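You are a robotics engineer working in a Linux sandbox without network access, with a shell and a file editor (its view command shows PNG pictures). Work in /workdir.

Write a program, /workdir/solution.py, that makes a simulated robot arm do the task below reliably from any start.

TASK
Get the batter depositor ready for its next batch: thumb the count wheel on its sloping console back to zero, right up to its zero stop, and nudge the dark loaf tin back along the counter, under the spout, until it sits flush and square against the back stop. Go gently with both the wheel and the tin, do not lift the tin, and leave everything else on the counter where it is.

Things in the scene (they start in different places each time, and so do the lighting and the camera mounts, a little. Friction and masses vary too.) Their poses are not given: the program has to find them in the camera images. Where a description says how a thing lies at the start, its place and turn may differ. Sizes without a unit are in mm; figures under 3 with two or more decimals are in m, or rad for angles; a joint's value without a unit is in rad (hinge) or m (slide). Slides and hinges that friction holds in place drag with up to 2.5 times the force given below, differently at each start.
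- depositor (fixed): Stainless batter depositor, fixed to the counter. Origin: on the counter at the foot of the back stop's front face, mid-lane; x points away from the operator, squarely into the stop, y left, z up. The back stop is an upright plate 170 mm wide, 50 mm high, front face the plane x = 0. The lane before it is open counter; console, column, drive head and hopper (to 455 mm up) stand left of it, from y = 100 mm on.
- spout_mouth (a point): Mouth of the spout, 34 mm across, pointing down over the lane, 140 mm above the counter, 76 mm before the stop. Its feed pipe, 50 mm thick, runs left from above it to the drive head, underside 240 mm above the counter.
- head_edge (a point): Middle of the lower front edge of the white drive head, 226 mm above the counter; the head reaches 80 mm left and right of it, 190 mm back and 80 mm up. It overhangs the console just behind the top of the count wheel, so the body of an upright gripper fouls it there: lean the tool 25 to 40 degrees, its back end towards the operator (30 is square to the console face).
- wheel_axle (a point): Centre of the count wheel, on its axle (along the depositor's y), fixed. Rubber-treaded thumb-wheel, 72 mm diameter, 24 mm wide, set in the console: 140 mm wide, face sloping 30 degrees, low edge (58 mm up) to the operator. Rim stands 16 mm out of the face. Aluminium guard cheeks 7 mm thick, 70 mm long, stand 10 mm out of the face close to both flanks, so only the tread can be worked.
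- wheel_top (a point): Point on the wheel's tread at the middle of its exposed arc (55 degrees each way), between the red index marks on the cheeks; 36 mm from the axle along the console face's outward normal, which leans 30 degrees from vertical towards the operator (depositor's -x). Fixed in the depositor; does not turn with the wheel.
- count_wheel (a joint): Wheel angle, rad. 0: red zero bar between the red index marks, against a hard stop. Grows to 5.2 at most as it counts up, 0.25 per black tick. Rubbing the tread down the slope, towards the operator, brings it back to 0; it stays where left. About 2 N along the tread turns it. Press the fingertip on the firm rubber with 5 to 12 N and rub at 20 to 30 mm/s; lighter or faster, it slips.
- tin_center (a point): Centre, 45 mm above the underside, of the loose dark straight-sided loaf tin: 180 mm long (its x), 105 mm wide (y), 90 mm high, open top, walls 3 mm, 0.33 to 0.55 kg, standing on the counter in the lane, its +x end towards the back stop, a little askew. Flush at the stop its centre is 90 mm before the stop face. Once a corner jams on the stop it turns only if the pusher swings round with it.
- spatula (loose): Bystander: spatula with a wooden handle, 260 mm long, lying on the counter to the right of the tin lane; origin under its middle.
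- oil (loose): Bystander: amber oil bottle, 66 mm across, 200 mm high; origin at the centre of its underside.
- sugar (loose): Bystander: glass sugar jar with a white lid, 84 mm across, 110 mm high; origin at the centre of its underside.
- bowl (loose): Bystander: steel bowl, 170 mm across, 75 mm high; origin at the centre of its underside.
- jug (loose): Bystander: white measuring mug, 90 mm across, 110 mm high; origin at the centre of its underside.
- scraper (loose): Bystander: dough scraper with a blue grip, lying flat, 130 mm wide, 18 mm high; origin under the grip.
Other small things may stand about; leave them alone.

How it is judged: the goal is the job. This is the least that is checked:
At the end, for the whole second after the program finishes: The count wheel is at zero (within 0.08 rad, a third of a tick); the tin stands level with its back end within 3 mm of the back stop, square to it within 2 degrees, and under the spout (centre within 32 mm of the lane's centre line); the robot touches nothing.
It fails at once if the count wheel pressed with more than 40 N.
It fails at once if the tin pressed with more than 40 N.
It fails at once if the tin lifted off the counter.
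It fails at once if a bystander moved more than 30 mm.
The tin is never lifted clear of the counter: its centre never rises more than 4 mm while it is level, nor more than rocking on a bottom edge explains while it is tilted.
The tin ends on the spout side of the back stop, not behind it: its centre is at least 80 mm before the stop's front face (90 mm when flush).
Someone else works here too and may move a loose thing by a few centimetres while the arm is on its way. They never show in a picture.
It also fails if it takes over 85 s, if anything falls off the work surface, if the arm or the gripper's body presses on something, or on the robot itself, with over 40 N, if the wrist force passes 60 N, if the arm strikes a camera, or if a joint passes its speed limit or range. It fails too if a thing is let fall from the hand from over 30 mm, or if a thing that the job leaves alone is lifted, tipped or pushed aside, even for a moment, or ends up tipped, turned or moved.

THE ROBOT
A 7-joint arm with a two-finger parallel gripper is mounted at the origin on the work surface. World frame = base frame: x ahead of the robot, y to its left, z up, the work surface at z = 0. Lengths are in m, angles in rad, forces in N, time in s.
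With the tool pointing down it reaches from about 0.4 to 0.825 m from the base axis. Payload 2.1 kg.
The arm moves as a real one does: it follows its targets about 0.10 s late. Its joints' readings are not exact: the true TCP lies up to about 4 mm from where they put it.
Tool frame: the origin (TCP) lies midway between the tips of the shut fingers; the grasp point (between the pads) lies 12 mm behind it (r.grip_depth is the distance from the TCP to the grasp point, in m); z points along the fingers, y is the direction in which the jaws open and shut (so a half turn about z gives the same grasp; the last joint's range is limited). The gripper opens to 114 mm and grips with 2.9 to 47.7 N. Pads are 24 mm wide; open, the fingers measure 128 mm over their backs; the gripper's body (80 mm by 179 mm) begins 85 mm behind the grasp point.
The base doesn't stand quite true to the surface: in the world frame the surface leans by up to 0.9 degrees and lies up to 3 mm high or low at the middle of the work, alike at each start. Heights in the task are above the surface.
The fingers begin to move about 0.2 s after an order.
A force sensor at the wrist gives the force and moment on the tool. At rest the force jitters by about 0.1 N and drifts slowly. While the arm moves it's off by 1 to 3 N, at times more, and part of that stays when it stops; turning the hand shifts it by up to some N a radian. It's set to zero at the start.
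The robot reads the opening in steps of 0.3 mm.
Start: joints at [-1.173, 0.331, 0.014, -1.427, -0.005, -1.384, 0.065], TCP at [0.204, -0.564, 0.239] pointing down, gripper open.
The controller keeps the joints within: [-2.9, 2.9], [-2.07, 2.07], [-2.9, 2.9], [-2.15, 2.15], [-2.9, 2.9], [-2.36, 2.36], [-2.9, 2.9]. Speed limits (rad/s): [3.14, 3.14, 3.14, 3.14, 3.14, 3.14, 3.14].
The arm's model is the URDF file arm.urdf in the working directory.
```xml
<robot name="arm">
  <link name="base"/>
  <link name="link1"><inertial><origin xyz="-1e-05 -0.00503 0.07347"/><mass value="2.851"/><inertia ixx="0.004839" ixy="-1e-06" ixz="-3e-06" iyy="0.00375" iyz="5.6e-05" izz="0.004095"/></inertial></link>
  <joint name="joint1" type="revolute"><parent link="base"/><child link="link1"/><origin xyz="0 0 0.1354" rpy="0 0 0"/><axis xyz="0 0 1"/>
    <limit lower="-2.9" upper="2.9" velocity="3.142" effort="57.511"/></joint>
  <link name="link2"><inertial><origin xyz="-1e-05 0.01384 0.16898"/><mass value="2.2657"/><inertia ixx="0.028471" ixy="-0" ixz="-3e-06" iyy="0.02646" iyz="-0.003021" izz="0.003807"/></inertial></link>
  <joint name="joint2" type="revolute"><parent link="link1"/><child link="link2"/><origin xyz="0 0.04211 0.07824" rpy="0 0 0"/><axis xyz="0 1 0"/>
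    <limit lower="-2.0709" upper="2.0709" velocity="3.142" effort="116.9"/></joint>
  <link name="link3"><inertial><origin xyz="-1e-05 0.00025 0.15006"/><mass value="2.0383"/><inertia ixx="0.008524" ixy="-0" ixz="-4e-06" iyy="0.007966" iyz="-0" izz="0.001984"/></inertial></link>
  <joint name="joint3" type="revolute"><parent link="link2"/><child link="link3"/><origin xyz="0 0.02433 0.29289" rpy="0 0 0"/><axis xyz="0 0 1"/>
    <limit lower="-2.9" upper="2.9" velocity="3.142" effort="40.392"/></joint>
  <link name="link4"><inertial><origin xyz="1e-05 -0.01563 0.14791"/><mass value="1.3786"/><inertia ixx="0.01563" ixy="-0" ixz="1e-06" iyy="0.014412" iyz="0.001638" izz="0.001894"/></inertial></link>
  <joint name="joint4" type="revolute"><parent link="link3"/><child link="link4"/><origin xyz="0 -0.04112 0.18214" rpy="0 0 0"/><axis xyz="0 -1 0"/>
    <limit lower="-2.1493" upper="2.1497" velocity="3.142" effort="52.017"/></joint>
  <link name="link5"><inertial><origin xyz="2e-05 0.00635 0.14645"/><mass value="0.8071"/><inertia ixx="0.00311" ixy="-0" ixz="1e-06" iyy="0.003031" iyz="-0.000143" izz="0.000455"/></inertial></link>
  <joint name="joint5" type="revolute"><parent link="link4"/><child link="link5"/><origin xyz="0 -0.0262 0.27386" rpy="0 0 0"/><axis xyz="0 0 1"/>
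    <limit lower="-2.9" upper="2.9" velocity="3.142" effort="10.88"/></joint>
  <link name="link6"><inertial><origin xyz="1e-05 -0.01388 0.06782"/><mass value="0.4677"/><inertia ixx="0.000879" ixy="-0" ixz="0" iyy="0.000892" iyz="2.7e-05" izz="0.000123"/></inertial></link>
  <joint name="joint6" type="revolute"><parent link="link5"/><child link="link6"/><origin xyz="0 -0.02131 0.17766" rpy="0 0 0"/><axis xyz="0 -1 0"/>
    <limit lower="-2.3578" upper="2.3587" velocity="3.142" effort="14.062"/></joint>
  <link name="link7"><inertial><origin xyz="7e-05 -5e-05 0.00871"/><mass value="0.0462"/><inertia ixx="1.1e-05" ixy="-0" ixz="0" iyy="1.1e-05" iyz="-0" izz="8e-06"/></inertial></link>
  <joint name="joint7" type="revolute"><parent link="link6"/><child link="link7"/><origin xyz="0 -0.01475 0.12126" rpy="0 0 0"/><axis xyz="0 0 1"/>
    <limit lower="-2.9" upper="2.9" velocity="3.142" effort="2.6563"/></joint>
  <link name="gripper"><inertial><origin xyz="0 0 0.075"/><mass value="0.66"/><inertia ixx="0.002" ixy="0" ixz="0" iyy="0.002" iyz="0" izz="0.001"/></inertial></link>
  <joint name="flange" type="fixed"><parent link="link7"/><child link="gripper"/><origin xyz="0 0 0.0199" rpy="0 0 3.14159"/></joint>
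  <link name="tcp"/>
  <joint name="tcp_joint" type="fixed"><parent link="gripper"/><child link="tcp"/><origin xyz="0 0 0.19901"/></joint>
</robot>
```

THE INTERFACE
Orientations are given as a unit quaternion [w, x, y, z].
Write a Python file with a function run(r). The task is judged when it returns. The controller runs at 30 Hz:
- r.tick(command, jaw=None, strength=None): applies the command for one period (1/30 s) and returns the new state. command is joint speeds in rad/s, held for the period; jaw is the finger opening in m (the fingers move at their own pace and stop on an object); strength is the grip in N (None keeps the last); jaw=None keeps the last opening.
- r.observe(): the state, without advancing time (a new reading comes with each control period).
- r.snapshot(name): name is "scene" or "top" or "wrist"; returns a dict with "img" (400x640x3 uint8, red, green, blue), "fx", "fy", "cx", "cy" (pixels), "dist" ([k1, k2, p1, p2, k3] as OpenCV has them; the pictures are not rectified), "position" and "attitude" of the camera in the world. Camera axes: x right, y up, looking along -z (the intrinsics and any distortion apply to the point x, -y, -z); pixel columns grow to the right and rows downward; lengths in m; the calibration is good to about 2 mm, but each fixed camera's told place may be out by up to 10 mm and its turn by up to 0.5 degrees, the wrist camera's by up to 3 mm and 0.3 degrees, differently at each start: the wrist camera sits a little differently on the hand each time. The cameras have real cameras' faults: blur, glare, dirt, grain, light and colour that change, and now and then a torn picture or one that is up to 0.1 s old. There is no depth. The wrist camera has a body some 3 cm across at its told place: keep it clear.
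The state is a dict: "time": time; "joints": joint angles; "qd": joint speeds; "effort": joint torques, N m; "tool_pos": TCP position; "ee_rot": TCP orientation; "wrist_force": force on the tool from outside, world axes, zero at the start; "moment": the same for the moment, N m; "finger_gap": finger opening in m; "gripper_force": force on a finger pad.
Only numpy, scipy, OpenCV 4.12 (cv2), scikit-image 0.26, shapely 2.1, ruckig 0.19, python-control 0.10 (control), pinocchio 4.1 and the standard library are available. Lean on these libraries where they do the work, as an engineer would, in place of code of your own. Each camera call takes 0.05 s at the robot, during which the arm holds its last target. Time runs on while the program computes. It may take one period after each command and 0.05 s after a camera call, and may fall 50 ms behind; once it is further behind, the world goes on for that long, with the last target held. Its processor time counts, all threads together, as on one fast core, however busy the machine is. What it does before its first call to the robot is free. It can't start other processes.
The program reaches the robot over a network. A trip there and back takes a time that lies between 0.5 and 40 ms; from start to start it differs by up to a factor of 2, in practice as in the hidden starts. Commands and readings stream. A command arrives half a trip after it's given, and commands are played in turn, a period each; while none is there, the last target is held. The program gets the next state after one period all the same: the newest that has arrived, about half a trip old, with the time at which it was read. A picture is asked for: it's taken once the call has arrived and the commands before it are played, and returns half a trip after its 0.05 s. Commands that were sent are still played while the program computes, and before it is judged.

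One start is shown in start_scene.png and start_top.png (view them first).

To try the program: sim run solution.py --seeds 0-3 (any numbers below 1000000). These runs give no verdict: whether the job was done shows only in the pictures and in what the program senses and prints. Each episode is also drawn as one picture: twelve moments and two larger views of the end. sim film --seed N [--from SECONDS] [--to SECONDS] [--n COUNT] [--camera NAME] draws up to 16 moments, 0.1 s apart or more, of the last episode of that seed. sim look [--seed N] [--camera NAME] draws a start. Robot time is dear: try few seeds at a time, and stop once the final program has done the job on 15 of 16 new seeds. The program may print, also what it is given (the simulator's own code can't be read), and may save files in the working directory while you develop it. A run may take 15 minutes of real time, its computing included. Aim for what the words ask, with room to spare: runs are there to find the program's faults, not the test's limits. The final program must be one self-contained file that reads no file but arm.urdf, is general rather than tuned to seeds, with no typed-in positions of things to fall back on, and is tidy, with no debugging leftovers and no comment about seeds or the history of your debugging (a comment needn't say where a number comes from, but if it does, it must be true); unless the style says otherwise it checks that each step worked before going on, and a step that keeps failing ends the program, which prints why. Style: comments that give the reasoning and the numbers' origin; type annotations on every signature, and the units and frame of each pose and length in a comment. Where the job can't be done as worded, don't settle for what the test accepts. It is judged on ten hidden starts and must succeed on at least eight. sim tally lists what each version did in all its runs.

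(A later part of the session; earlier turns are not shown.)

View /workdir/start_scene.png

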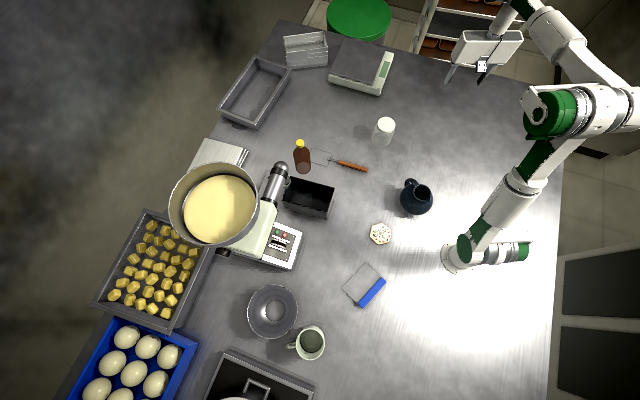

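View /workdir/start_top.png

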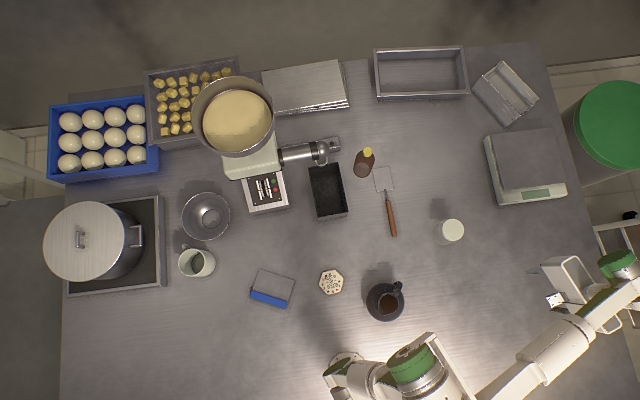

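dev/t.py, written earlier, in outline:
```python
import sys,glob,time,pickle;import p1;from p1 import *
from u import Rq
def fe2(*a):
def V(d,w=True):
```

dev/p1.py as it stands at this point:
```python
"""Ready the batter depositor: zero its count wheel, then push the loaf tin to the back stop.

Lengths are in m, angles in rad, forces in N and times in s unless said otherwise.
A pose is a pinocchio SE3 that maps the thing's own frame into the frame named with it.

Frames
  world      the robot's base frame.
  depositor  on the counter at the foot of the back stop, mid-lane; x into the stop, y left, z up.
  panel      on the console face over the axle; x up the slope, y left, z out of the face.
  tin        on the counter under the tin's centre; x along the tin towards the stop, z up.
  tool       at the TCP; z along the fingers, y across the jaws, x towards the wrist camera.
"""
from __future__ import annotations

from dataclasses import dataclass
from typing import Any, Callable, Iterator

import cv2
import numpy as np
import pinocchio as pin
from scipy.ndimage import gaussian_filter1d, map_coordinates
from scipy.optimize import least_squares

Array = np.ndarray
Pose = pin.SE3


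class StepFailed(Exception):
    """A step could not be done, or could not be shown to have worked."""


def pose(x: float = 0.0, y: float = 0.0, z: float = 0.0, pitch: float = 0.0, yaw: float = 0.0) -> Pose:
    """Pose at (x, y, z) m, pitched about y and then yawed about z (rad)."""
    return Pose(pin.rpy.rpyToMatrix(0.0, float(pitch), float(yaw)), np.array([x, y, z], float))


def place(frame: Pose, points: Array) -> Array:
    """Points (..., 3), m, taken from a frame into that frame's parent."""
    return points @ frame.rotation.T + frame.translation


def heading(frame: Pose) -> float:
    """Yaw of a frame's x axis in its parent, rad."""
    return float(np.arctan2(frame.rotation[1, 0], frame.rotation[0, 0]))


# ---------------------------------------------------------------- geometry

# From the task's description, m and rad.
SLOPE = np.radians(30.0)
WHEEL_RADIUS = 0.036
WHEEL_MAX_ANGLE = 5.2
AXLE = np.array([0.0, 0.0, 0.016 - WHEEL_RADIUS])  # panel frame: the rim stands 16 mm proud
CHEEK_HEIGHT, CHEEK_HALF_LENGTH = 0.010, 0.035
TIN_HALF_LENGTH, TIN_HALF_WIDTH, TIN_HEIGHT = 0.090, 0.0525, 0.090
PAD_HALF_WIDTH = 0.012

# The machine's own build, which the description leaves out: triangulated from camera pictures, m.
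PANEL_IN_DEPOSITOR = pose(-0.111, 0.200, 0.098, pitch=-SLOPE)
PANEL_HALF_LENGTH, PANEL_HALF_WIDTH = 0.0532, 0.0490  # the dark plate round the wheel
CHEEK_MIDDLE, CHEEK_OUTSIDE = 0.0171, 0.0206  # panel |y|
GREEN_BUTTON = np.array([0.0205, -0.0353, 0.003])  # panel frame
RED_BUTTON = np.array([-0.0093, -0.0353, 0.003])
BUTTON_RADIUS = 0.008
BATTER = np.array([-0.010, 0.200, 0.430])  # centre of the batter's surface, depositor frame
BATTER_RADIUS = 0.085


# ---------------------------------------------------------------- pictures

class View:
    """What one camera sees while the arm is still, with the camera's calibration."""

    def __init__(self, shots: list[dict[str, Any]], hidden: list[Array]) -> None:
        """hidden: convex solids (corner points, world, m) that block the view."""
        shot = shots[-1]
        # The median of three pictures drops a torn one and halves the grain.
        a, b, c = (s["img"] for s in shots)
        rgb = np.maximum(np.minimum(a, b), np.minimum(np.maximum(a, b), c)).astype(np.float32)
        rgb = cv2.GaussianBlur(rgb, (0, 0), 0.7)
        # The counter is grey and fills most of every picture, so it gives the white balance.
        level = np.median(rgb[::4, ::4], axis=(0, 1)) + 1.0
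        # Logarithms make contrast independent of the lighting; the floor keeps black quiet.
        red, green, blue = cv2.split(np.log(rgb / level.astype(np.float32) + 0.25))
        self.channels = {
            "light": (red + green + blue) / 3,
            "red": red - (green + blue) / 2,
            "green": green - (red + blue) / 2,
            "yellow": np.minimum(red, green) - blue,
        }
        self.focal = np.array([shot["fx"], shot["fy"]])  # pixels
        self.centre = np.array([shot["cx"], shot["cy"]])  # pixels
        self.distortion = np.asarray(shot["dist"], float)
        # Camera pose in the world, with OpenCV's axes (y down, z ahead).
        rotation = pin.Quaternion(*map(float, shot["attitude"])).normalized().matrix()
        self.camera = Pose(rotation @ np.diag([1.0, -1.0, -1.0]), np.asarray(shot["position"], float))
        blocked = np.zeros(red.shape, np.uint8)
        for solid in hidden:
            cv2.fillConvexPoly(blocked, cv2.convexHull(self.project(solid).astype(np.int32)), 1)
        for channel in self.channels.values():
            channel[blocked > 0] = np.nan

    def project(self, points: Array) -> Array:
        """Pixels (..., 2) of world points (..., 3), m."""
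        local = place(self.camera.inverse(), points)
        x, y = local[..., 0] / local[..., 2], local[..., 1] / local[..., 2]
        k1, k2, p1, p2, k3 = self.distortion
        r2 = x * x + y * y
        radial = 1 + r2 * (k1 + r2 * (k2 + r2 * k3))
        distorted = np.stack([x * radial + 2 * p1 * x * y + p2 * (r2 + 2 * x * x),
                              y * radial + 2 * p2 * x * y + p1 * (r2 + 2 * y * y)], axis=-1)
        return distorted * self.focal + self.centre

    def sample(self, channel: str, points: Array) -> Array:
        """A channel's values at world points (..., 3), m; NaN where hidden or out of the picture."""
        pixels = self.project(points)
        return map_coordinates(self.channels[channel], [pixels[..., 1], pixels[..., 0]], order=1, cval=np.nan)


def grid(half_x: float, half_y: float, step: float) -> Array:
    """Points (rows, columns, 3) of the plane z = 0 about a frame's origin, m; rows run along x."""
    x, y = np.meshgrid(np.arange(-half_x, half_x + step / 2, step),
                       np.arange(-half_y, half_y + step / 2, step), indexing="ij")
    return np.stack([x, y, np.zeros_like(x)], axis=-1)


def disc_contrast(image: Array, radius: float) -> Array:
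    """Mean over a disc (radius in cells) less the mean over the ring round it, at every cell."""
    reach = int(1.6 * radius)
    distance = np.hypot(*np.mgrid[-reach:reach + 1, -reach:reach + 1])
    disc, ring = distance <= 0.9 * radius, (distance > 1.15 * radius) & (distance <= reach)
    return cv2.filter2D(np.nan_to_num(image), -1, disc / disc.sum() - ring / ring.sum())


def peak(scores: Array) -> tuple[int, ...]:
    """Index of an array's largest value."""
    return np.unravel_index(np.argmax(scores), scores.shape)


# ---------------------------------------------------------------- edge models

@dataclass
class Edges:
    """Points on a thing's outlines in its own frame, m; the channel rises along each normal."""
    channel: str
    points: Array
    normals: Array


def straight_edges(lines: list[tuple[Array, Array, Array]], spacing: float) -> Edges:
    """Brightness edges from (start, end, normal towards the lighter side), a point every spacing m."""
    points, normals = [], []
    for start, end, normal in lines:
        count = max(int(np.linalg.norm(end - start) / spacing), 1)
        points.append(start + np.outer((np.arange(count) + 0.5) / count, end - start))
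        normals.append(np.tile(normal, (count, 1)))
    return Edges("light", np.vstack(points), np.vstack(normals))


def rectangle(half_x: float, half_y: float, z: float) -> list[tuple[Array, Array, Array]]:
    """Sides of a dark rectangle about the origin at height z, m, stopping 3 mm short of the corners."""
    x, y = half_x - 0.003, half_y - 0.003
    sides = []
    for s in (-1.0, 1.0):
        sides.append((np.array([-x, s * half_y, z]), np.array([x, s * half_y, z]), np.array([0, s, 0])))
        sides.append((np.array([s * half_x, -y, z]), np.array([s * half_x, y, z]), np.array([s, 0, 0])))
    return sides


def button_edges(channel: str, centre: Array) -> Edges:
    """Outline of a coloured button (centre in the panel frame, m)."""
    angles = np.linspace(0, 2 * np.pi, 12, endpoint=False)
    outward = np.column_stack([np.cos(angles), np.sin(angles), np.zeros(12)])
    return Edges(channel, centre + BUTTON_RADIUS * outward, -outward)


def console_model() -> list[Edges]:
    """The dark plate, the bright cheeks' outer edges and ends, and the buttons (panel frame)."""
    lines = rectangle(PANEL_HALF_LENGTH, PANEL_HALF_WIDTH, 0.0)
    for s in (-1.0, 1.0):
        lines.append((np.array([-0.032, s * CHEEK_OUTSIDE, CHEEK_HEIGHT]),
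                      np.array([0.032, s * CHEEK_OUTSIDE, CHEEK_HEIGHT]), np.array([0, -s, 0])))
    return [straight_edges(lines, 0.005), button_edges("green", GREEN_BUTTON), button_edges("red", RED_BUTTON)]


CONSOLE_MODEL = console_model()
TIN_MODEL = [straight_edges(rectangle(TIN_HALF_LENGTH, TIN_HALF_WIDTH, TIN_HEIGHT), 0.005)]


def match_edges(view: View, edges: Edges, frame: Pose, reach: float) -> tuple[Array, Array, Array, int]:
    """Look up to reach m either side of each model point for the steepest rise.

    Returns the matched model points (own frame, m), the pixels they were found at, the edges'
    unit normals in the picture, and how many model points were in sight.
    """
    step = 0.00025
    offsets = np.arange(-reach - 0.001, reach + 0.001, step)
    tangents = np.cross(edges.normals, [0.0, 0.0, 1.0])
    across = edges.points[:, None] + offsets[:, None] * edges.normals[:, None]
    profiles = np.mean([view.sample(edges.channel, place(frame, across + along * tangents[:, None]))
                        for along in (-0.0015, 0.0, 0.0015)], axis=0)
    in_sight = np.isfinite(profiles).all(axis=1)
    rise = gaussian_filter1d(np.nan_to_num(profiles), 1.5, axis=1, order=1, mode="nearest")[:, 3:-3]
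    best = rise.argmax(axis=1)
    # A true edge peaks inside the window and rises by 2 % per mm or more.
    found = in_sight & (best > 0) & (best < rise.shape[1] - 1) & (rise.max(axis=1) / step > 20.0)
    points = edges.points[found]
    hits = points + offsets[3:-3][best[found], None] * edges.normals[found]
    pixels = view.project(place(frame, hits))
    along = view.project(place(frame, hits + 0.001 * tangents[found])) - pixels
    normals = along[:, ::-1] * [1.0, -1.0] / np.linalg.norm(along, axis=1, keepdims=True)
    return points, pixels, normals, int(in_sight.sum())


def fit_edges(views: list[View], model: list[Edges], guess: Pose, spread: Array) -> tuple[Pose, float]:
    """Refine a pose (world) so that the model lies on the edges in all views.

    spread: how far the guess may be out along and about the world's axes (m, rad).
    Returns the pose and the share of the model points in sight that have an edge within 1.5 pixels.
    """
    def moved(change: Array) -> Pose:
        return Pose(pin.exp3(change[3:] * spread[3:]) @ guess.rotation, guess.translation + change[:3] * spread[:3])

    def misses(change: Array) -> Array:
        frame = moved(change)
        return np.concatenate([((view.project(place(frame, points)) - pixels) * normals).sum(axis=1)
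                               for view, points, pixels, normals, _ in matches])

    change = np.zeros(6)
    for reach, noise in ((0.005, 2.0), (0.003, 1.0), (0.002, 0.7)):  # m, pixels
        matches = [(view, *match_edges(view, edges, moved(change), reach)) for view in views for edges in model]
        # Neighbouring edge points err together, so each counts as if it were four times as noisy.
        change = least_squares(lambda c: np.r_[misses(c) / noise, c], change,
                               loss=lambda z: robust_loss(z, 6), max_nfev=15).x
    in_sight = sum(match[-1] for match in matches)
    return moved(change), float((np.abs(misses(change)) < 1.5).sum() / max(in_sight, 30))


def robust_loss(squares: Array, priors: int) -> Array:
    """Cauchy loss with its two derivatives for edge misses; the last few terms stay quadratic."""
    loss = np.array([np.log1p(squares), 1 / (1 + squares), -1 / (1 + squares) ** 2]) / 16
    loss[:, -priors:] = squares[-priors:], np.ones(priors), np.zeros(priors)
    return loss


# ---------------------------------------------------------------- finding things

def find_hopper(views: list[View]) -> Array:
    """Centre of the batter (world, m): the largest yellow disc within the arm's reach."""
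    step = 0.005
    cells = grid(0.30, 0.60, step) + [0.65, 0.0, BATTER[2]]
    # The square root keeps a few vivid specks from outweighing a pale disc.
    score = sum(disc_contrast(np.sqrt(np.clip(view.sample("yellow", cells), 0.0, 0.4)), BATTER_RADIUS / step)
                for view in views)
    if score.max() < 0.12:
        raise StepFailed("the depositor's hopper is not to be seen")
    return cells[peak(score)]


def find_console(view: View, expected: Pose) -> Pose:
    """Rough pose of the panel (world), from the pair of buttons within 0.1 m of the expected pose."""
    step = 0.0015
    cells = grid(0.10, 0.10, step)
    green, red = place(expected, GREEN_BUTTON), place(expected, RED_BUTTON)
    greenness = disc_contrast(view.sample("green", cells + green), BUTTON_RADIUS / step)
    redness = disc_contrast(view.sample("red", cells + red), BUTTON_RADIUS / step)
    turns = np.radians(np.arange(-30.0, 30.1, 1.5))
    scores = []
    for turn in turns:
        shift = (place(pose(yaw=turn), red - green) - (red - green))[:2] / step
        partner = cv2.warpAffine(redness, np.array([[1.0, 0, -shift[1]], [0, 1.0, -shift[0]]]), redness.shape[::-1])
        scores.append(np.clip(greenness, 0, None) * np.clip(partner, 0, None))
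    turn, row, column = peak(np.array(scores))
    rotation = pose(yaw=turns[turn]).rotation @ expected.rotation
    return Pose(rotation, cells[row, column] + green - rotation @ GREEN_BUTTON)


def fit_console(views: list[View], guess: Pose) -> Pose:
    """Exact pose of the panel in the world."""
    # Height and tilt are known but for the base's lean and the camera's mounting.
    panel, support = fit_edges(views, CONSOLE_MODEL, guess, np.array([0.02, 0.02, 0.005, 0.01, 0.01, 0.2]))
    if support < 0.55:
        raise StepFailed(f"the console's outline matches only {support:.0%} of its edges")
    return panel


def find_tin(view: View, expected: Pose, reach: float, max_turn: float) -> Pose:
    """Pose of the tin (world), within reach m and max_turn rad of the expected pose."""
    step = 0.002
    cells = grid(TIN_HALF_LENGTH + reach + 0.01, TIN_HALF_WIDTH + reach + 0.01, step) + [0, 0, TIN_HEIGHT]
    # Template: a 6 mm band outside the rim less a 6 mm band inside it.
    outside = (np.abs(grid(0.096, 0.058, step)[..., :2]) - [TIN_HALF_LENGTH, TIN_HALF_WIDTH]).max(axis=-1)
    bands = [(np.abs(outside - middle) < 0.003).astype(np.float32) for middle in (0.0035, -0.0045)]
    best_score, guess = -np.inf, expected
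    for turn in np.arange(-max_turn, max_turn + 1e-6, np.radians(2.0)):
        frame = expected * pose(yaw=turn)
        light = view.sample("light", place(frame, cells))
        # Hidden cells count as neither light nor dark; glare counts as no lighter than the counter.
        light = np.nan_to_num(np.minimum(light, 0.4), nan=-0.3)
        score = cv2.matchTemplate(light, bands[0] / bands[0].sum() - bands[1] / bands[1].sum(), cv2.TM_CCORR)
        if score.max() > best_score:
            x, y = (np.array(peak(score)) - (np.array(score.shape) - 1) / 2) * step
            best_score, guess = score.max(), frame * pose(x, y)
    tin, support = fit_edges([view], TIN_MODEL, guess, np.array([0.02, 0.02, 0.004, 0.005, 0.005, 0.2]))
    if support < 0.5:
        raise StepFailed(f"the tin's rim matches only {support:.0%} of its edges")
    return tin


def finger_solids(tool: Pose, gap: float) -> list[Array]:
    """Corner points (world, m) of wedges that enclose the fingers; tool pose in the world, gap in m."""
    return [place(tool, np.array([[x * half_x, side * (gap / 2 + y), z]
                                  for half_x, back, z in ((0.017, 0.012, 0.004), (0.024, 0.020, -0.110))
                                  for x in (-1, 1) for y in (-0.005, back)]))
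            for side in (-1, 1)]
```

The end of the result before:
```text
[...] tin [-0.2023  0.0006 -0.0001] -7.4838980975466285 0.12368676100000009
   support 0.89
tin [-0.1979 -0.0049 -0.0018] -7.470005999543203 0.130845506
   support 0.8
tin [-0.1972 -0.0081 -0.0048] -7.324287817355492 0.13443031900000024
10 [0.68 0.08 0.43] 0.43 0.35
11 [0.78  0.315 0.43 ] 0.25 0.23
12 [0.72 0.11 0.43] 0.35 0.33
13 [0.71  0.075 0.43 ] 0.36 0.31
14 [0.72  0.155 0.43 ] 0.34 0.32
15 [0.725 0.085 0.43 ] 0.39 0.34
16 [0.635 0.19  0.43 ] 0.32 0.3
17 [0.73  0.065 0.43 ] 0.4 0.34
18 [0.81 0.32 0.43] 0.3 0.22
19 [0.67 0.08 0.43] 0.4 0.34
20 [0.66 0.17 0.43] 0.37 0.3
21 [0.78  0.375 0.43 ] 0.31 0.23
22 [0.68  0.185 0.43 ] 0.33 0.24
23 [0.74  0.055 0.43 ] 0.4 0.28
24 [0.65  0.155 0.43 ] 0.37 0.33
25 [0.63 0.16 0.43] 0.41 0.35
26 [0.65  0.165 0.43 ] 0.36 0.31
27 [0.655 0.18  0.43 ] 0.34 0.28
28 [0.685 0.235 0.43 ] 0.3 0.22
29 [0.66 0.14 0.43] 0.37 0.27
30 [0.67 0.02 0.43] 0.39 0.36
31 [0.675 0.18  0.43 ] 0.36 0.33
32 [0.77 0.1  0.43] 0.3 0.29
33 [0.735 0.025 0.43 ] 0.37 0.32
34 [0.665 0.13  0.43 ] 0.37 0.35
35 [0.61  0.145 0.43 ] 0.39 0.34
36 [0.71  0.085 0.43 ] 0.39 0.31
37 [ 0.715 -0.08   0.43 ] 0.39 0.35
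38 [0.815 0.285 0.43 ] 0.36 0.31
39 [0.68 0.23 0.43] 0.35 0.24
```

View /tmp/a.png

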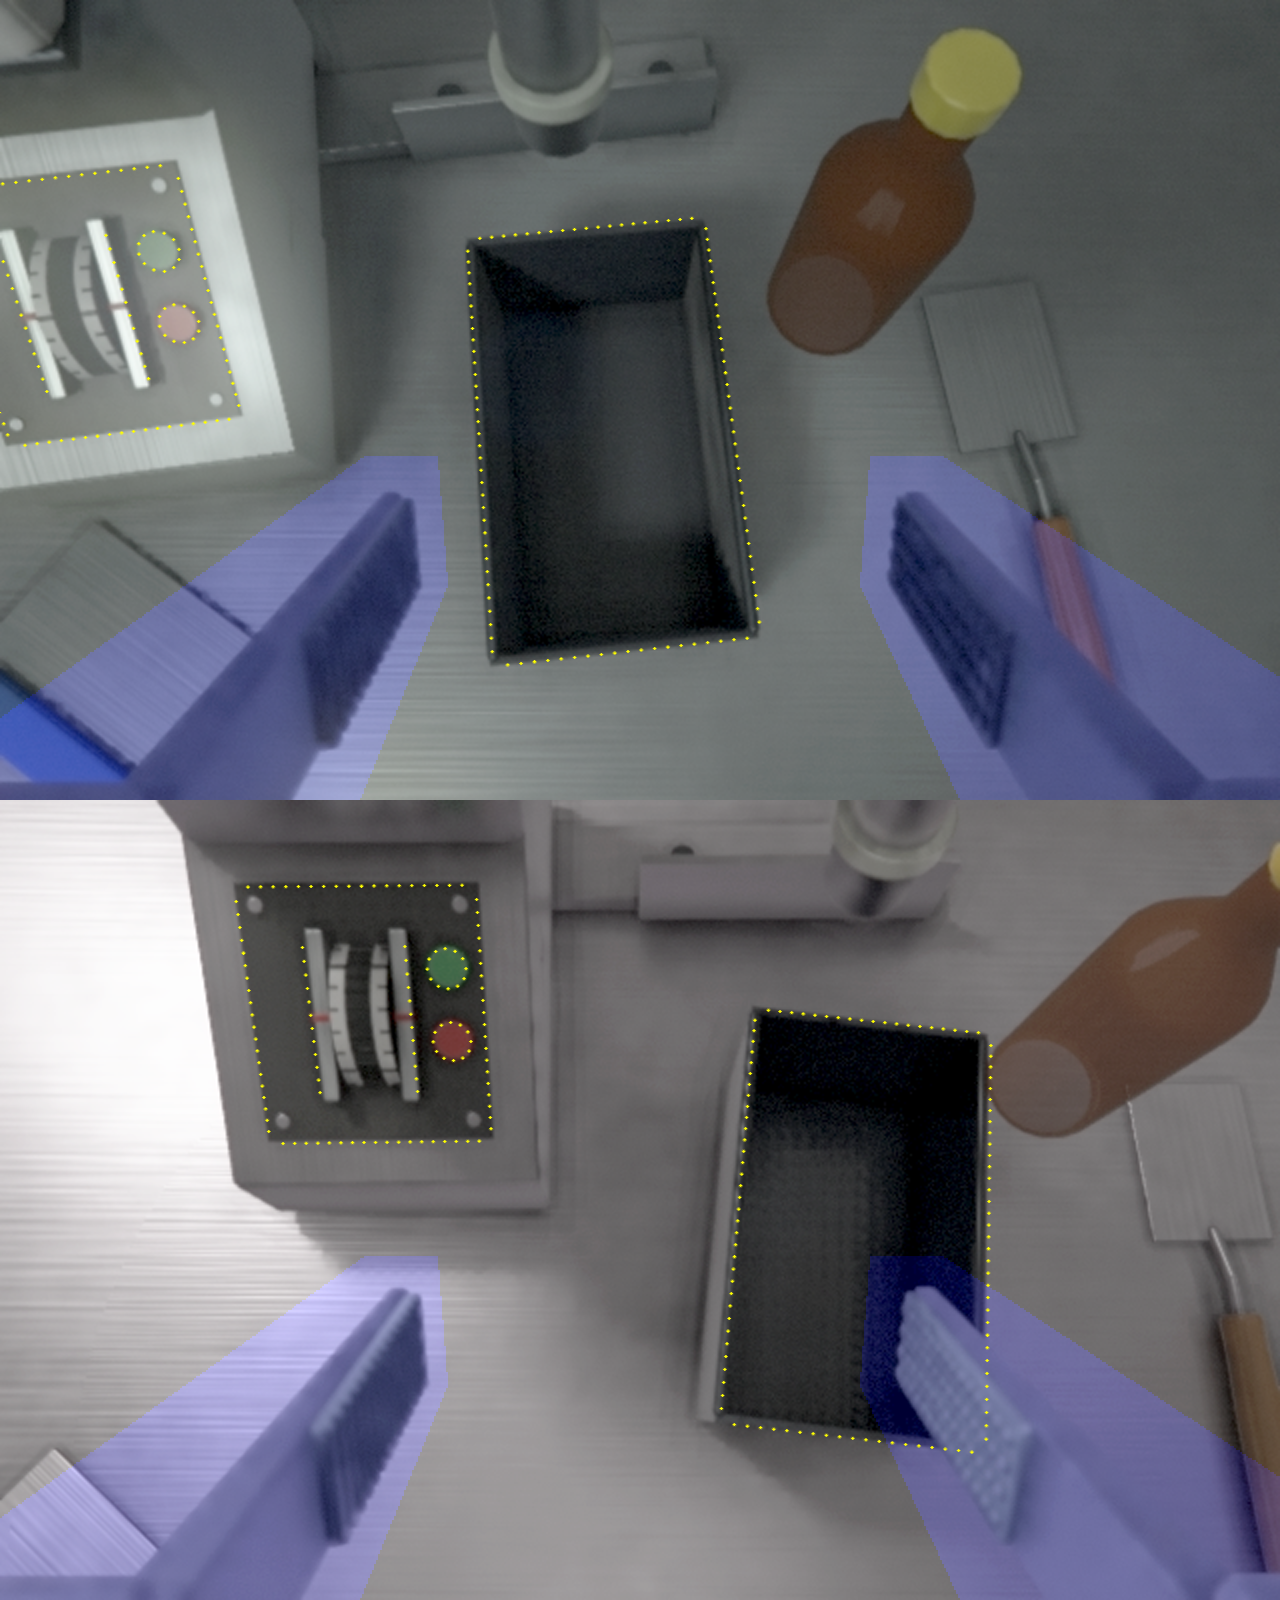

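```bash
cd /workdir; cat > dev/t2.py <<'E'
from t import *
o,l=pickle.load(open(sorted(glob.glob('dev/data/c1*'))[0],'rb'))
def score(v):
    cells = grid(0.30, 0.60, .004) + [0.65, 0.0, BATTER[2]]
    y=np.nan_to_num(v.sample("yellow", cells));L=np.nan_to_num(v.sample("light", cells))
    k=np.ones((7,7),np.uint8)
    rough=cv2.morphologyEx(L,cv2.MORPH_GRADIENT,np.ones((5,5),np.uint8))
    m=np.sqrt(np.clip(y,0,.3))*np.exp(-(rough/.2)**2)
    return cells,disc_contrast(m,21),m
ms=[]
ds=[]
for s in range(10,40):
    d=dict(o[0]);d['img']=cv2.imread(f'dev/looks/top_{s}.png')[...,::-1];ds.append(d)
for f in sorted(glob.glob('dev/data/c1*')):ds+=pickle.load(open(f,'rb'))[0][:2]
for s,d in enumerate(ds):
    v=V(d,0);cells,sc,m=score(v)
    i=peak(sc);mx=sc.max();sc2=sc.copy();sc2[max(i[0]-28,0):i[0]+28,i[1]-28:i[1]+28]=0
    print(s+10,cells[i],round(mx,2),round(sc2.max(),2));ms.append(m)
cv2.imwrite('/tmp/a.png',np.vstack([np.hstack(ms[i:i+4]) for i in range(2,34,4)])*450)
E
python dev/t2.py
```

```text
10 [0.67  0.064 0.43 ] 0.36 0.1
11 [0.638 0.168 0.43 ] 0.24 0.06
12 [0.714 0.096 0.43 ] 0.3 0.02
13 [0.706 0.056 0.43 ] 0.34 0.14
14 [0.714 0.144 0.43 ] 0.36 0.13
15 [0.714 0.072 0.43 ] 0.36 0.12
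16 [0.654 0.176 0.43 ] 0.32 0.04
17 [0.726 0.04  0.43 ] 0.35 0.13
18 [0.746 0.14  0.43 ] 0.25 0.1
19 [0.662 0.068 0.43 ] 0.34 0.04
20 [0.666 0.16  0.43 ] 0.33 0.11
21 [0.694 0.156 0.43 ] 0.29 0.18
22 [0.662 0.156 0.43 ] 0.33 0.11
23 [0.722 0.028 0.43 ] 0.36 0.13
24 [0.654 0.132 0.43 ] 0.38 0.11
25 [0.63  0.144 0.43 ] 0.34 0.05
26 [0.674 0.156 0.43 ] 0.34 0.13
27 [0.674 0.168 0.43 ] 0.33 0.13
28 [0.71  0.224 0.43 ] 0.31 0.11
29 [0.646 0.12  0.43 ] 0.37 0.14
30 [0.658 0.008 0.43 ] 0.33 0.11
31 [0.674 0.172 0.43 ] 0.32 0.08
32 [0.778 0.08  0.43 ] 0.34 0.08
33 [0.734 0.    0.43 ] 0.35 0.1
34 [0.658 0.116 0.43 ] 0.32 0.1
35 [0.614 0.136 0.43 ] 0.35 0.1
36 [0.694 0.068 0.43 ] 0.37 0.16
37 [ 0.69  -0.092  0.43 ] 0.34 0.13
38 [ 0.774 -0.068  0.43 ] 0.27 0.03
39 [0.698 0.224 0.43 ] 0.35 0.1
40 [0.654 0.248 0.43 ] 0.31 0.1
41 [0.662 0.244 0.43 ] 0.3 0.08
42 [0.706 0.112 0.43 ] 0.33 0.16
43 [ 0.95  -0.412  0.43 ] 0.16 0.14
[ WARN:0@1.968] global loadsave.cpp:1063 imwrite_ Unsupported depth image for selected encoder is fallbacked to CV_8U.
```

```bash
cd /workdir; python - <<'E'
s=open('dev/p1.py').read()
a=s.index("    step = 0.005\n    cells = grid(0.30");b=s.index("    if score.max() < 0.12")
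s=s[:a]+'''    step = 0.004
    cells = grid(0.30, 0.60, step) + [0.65, 0.0, BATTER[2]]
    score = np.zeros(cells.shape[:2])
    for view in views:
        # Pieces of dough are as yellow but, unlike batter, change in brightness within 20 mm.
        light = np.nan_to_num(view.sample("light", cells))
        roughness = cv2.morphologyEx(light, cv2.MORPH_GRADIENT, np.ones((5, 5), np.uint8))
        yellow = np.sqrt(np.clip(view.sample("yellow", cells), 0.0, 0.3))
        score += disc_contrast(yellow * np.exp(-(roughness / 0.2) ** 2), BATTER_RADIUS / step)
'''+s[b:].replace("< 0.12","< 0.2")
s=s.replace("largest yellow disc","smooth yellow disc")
open('dev/p1.py','w').write(s)
E
cat > dev/t2.py <<'E'
from t import *
import matplotlib.pyplot as plt
fig,ax=plt.subplots(4,4,figsize=(18,12));r=0;ims=[]
for f in sorted(glob.glob('dev/data/c1*')):
    o,l=pickle.load(open(f,'rb'));vs=[V(d) for d in o[2:]];ims.append(o[1]['img'])
    dep=pose(*(find_hopper([V(o[0],0),V(o[1],0)])-BATTER))
    dep=fit_console(vs[:3],find_console(vs[0],dep*PANEL_IN_DEPOSITOR))*PANEL_IN_DEPOSITOR.inverse()
    for k in (2,3):
        tin=find_tin(vs[k],dep*pose(-0.18),0.09,0.45)
        for j,(a,b,n) in enumerate(rectangle(.09,.0525,.09)):
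            P=a+np.linspace(0,1,300)[None,:,None]*(b-a)+np.linspace(-.008,.008,65)[:,None,None]*n
            ax[r,j].imshow(np.exp(vs[k].sample('light',place(tin,P))),extent=[0,60,8,-8],cmap='gray');ax[r,j].axhline(0,lw=.5)
        r+=1
plt.tight_layout();plt.savefig('/tmp/a.png');cv2.imwrite('/tmp/b.png',np.hstack(ims)[...,::-1])
E
python dev/t2.py
```

View /tmp/a.png

View /tmp/b.png

```text
   support 0.85
   support 0.81
   support 1.0
   support 0.84
   support 0.82
   support 0.96
```

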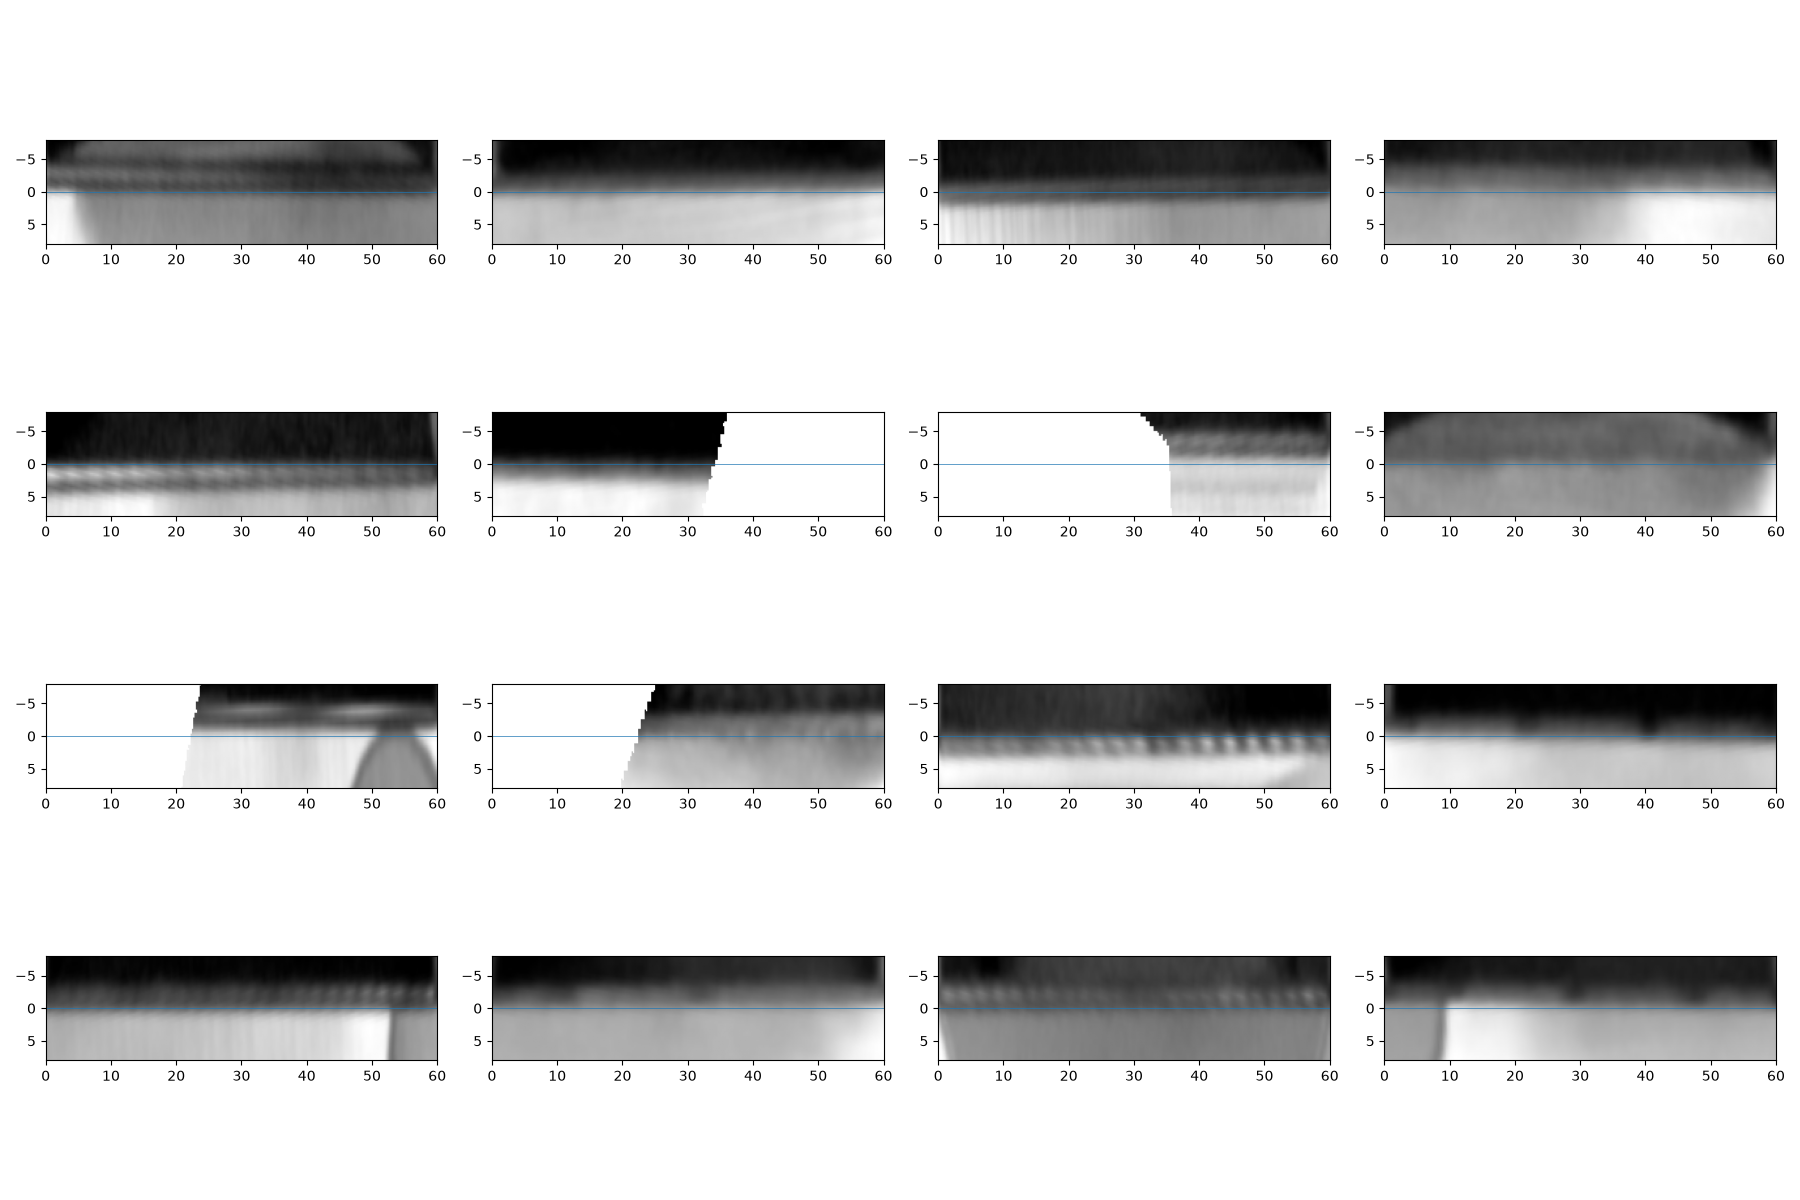

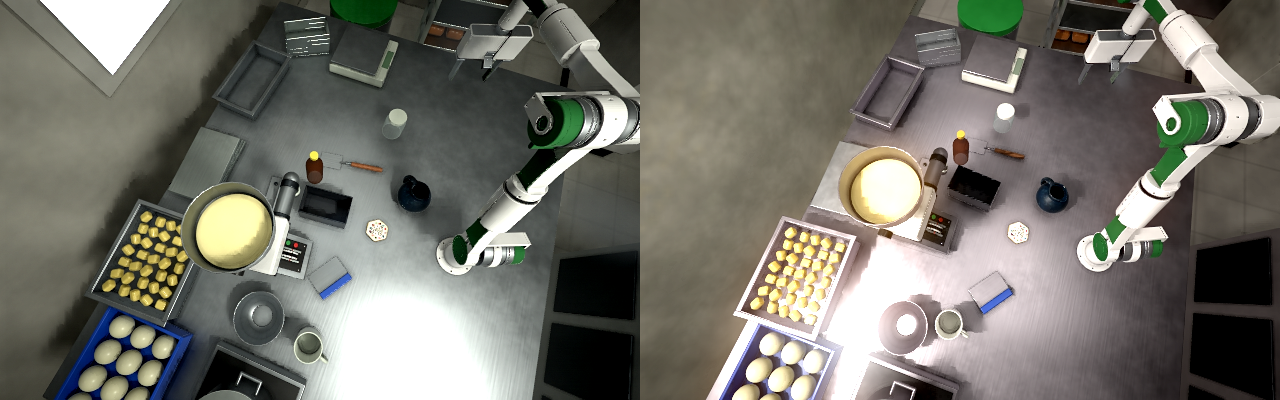

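```bash
cd /workdir; python - <<'E'
s=open('dev/p1.py').read()
s=s.replace('''            "red": red -''','''            "linear": np.exp((red + green + blue) / 3),
            "red": red -''')
s=s.replace("def straight_edges(lines","def straight_edges(channel: str, lines").replace(", spacing: float) -> Edges",") -> Edges").replace("a point every spacing m","a point every 5 mm").replace("/ spacing)","/ 0.005)").replace('Edges("light", np.vstack','Edges(channel, np.vstack')
s=s.replace("straight_edges(lines, 0.005)",'straight_edges("light", lines)').replace("TIN_MODEL = [straight_edges(rectangle(TIN_HALF_LENGTH, TIN_HALF_WIDTH, TIN_HEIGHT), 0.005)]",'# In linear brightness the rim\'s outer edge, against the counter, is stronger than its inner one.\nTIN_MODEL = [straight_edges("linear", rectangle(TIN_HALF_LENGTH, TIN_HALF_WIDTH, TIN_HEIGHT))]')
s=s.replace("grid(0.30, 0.60, step) + [0.65,","grid(0.25, 0.45, step) + [0.65,")
open('dev/p1.py','w').write(s)
E
python dev/t.py | grep -B1 -E "^(tin|hopper)"
cat > dev/p2.py <<'E'


# ---------------------------------------------------------------- the arm

PERIOD = 1 / 30
# Elbow swung out to the left: with this arm's link offsets that lets the hand come some 60 mm
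# nearer the base than with the elbow overhead, and keeps the wrist from straightening.
POSTURE = np.array([1.1, 0.65, -1.2, -1.9, 0.8, -0.9, -0.5])
POSTURE_WEIGHTS = np.array([0.3, 4.0, 2.0, 1.0, 0.1, 0.1, 0.1])
JOINT_LIMITS = np.array([2.9, 2.07, 2.9, 2.15, 2.9, 2.36, 2.9]) - 0.01
MAX_JOINT_SPEED = 2.6  # rad/s, of the 3.14 allowed
JAW_OPEN = 0.114


def hand(x: float, y: float, z: float, lean: float) -> Pose:
    """Tool pose with the TCP at (x, y, z) m, jaws across y, the back end leaning towards -x by lean rad."""
    return pose(x, y, z, pitch=-lean) * Pose(np.diag([1.0, -1.0, -1.0]), np.zeros(3))


def ease(duration: float) -> Iterator[tuple[float, float]]:
    """Minimum-jerk progress (0 to 1) and its share of the peak speed, for each period of a move."""
    count = max(int(np.ceil(duration / PERIOD)), 1)
    for t in np.arange(1, count + 1) / count:
        yield 10 * t ** 3 - 15 * t ** 4 + 6 * t ** 5, 16 * t ** 2 * (1 - t) ** 2


class Arm:
    """Streams tool poses (world) to the robot and reads its force sensor and cameras."""

    def __init__(self, robot: Any) -> None:
        self.model = pin.buildModelFromUrdf("arm.urdf")
        self.data = self.model.createData()
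        self.tcp = self.model.getFrameId("tcp")
        self.robot = robot
        self.state = robot.observe()
        self.joints = np.array(self.state["joints"])  # the targets sent so far, rad
        self.jaw = JAW_OPEN
        self.force_zero = np.zeros(3)

    def forward(self, joints: Array) -> Pose:
        """Tool pose in the world for joint angles in rad."""
        pin.framesForwardKinematics(self.model, self.data, joints)
        return self.data.oMf[self.tcp].copy()

    @property
    def target(self) -> Pose:
        """Where the tool has been told to be (world)."""
        return self.forward(self.joints)

    @property
    def measured(self) -> Pose:
        """Where the joints' readings put the tool (world)."""
        return self.forward(np.array(self.state["joints"]))

    @property
    def force(self) -> Array:
        """Force on the tool since the last tare, N, world axes."""
        return np.array(self.state["wrist_force"]) - self.force_zero

    def inverse(self, goal: Pose, joints: Array, drift: float) -> Array:
        """Joint angles near the given ones for a tool pose (world), a share drift nearer to POSTURE."""
        joints = joints.copy()
        wish = drift * (POSTURE - joints)
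        for _ in range(3):
            now = self.forward(joints)
            error = np.r_[goal.translation - now.translation, pin.log3(goal.rotation @ now.rotation.T)]
            jacobian = pin.computeFrameJacobian(self.model, self.data, joints, self.tcp, pin.LOCAL_WORLD_ALIGNED)
            weighted = jacobian.T / POSTURE_WEIGHTS[:, None]
            joints += wish + weighted @ np.linalg.solve(jacobian @ weighted, error - jacobian @ wish)
            wish = np.zeros(7)
        return joints

    def send(self, joints: Array) -> None:
        """Go to these joint angles (rad) in one period."""
        speeds = (joints - self.joints) / PERIOD
        if (np.abs(joints) > JOINT_LIMITS).any() or np.abs(speeds).max() > MAX_JOINT_SPEED:
            raise StepFailed("the next pose is out of the arm's reach")
        self.state = self.robot.tick(speeds, jaw=self.jaw)
        self.joints = joints

    def step(self, goal: Pose, drift: float = 0.0) -> None:
        """Go to a tool pose (world) in one period."""
        self.send(self.inverse(goal, self.joints, drift))

    def hold(self, duration: float) -> None:
        """Stay for duration s."""
        for _ in range(round(duration / PERIOD)):
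            self.send(self.joints)

    def tare(self) -> None:
        """Zero the force; the hand must be still and touch nothing."""
        readings = []
        for _ in range(4):
            self.send(self.joints)
            readings.append(self.state["wrist_force"])
        self.force_zero = np.mean(readings, axis=0)

    def swing_to(self, goal: Pose) -> None:
        """Swing from the rest pose into the working posture at a tool pose (world)."""
        end, nominal = POSTURE, self.forward(POSTURE)
        for share in np.linspace(0.0, 1.0, 40):
            end = self.inverse(pin.SE3.Interpolate(nominal, goal, share), end, 0.25)
        start = self.joints
        # Straight in joint space the hand would sag; holding the shoulder back arches it over the counter.
        arch = np.array([0.0, -0.5, 0.0, 0.0, 0.0, 0.0, 0.0])
        for share, _ in ease(np.abs(end - start).max() + 0.1):
            self.send(start + (end - start) * share + arch * 4 * share * (1 - share))
        self.hold(0.4)
        # The first readings lie a few mrad off the controller's targets; after a long move they agree.
        self.joints = np.array(self.state["joints"])

    def move(self, goal: Pose, speed: float = 0.12, max_force: float = 15.0) -> None:
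        """Straight move to a tool pose (world) at a mean speed in m/s; stops if the force rises by max_force N."""
        start, force = self.target, self.force
        shift = goal.translation - start.translation
        turn = pin.log3(goal.rotation @ start.rotation.T)
        duration = max(np.linalg.norm(shift) / speed, np.linalg.norm(turn) / 0.5, 0.3)
        for share, pace in ease(duration):
            self.step(Pose(pin.exp3(turn * share) @ start.rotation, start.translation + shift * share),
                      drift=2.0 * PERIOD * pace)
            if np.linalg.norm(self.force - force) > max_force:
                raise StepFailed("the hand met something on its way")

    def look(self, camera: str = "wrist") -> View:
        """Take a view once the arm, which lags by 0.1 s, has settled and old pictures have passed."""
        if camera != "wrist":
            return View([self.robot.snapshot(camera) for _ in range(3)], [])
        self.hold(0.27)
        shots = [self.robot.snapshot(camera) for _ in range(3)]
        return View(shots, finger_solids(self.measured, self.state["finger_gap"]))
E
cat > dev/rec.py <<'E'

import pickle as _pk, time as _tm
class _Rec:
    def __init__(s,r): s.r=r;s.ticks=[];s.shots=[];s.notes=[]
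    def observe(s): return s.r.observe()
    def tick(s,c,jaw=None,strength=None):
        st=s.r.tick(c,jaw=jaw,strength=strength);s.ticks.append((np.array(c),st));return st
    def snapshot(s,n):
        d=s.r.snapshot(n);s.shots.append(dict(d,name=n,state=s.ticks[-1][1] if s.ticks else s.r.observe()));return d
_run=run
def run(r):
    R=_Rec(r)
    try:_run(R)
    finally:
        name=f'dev/data/r_{_tm.time():.0f}_{int(R.shots[0]["img"].sum())%9973}.pkl';print(name)
        _pk.dump((R.ticks,R.shots),open(name,'wb'))
E
cat > dev/body.py <<'E'

def run(r):
    arm=Arm(r)
    dep=pose(*(find_hopper([arm.look('top'),arm.look('scene')])-BATTER))
    arm.swing_to(dep*hand(-0.21,0.17,0.26,np.radians(30)))
    v0=arm.look();panel=fit_console([v0],find_console(v0,dep*PANEL_IN_DEPOSITOR))
    print(panel.translation,np.degrees(heading(panel)))
    W=lambda s,h: panel*pose(*AXLE,pitch=-np.radians(5))*hand(s,0,WHEEL_RADIUS+h,0)
    arm.move(W(-0.02,0.05));v1=arm.look();panel=fit_console([v0,v1],panel)
    print(panel.translation,np.degrees(pin.rpy.matrixToRpy(panel.rotation)))
    arm.jaw=0;arm.move(W(0.0,0.008),0.06);arm.hold(0.8);arm.tare()
    n=-W(0,0).rotation[:,2]
    h=0.008
    while arm.force@n<2.5 and h>-0.008:
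        h-=0.004*PERIOD;arm.step(W(0,h))
    arm.hold(0.5);print(h,arm.force@n,arm.state['time'])
    for i in range(6):
        if arm.force@n>9:break
        h-=0.0003;arm.step(W(0,h));arm.hold(0.4);print(h,arm.force@n)
    h0=h
    for k in range(6):
        arm.move(W(-0.018 if k else 0,h0+0.007),0.04,30);arm.look()
        arm.move(W(0.016,h0+0.005),0.08,30);arm.hold(0.1);arm.tare();arm.move(W(0.016,h0-0.0002),0.01,20);arm.hold(0.2)
        for s in np.arange(0.016,-0.018,-0.025*PERIOD):
            e=max(abs(s)-0.012,0);arm.step(W(s,h0-e*e/0.072))
        arm.hold(0.2)
    arm.move(W(-0.02,0.015),0.04,30);arm.look()
E
cat dev/p1.py dev/p2.py dev/body.py dev/rec.py > dev/exp.py; sim run dev/exp.py --seeds 1
```

```text
hopper [0.66  0.246 0.43 ] 0.06579093800000013
--
   support 1.0
tin [-0.1871 -0.0043 -0.0015] -2.254853941345958 0.16490113799999984
   support 0.86
tin [-0.1862 -0.0024 -0.0016] -2.961891259456285 0.18756544500000016
   support 0.82
tin [-0.1856 -0.005   0.0019] -1.9038897865314344 0.17162036999999986
hopper [0.704 0.11  0.43 ] 0.04855939599999992
--
   support 0.84
tin [-0.2006 -0.0034  0.0011] -7.2641494152654404 0.16946329100000002
   support 0.92
tin [-0.1977 -0.0046 -0.001 ] -7.337710169879904 0.1627633129999997
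   support 0.82
tin [-0.1986 -0.0047 -0.0005] -7.679733236729032 0.1744123150000001
seed 1: ran (36.28 s)
  peaks (forces smoothed over 0.04 s; joint_speed as a share of its limit): {'wrist_N': 14.13, 'joint_speed': 0.58}
  printed:
    [0.5579955  0.22981138 0.09826452] 7.606986897804846
    [0.55843655 0.22996125 0.09718535] [  0.1012771 -29.9781564   7.5089015]
    -0.005600000000000004 7.030998004718139 11.5583
    -0.005900000000000004 9.347672958769206
    dev/data/r_1799218100_4491.pkl
seed 1 drawn, picture: /workdir/pics/film_5_1.png
1 run
```

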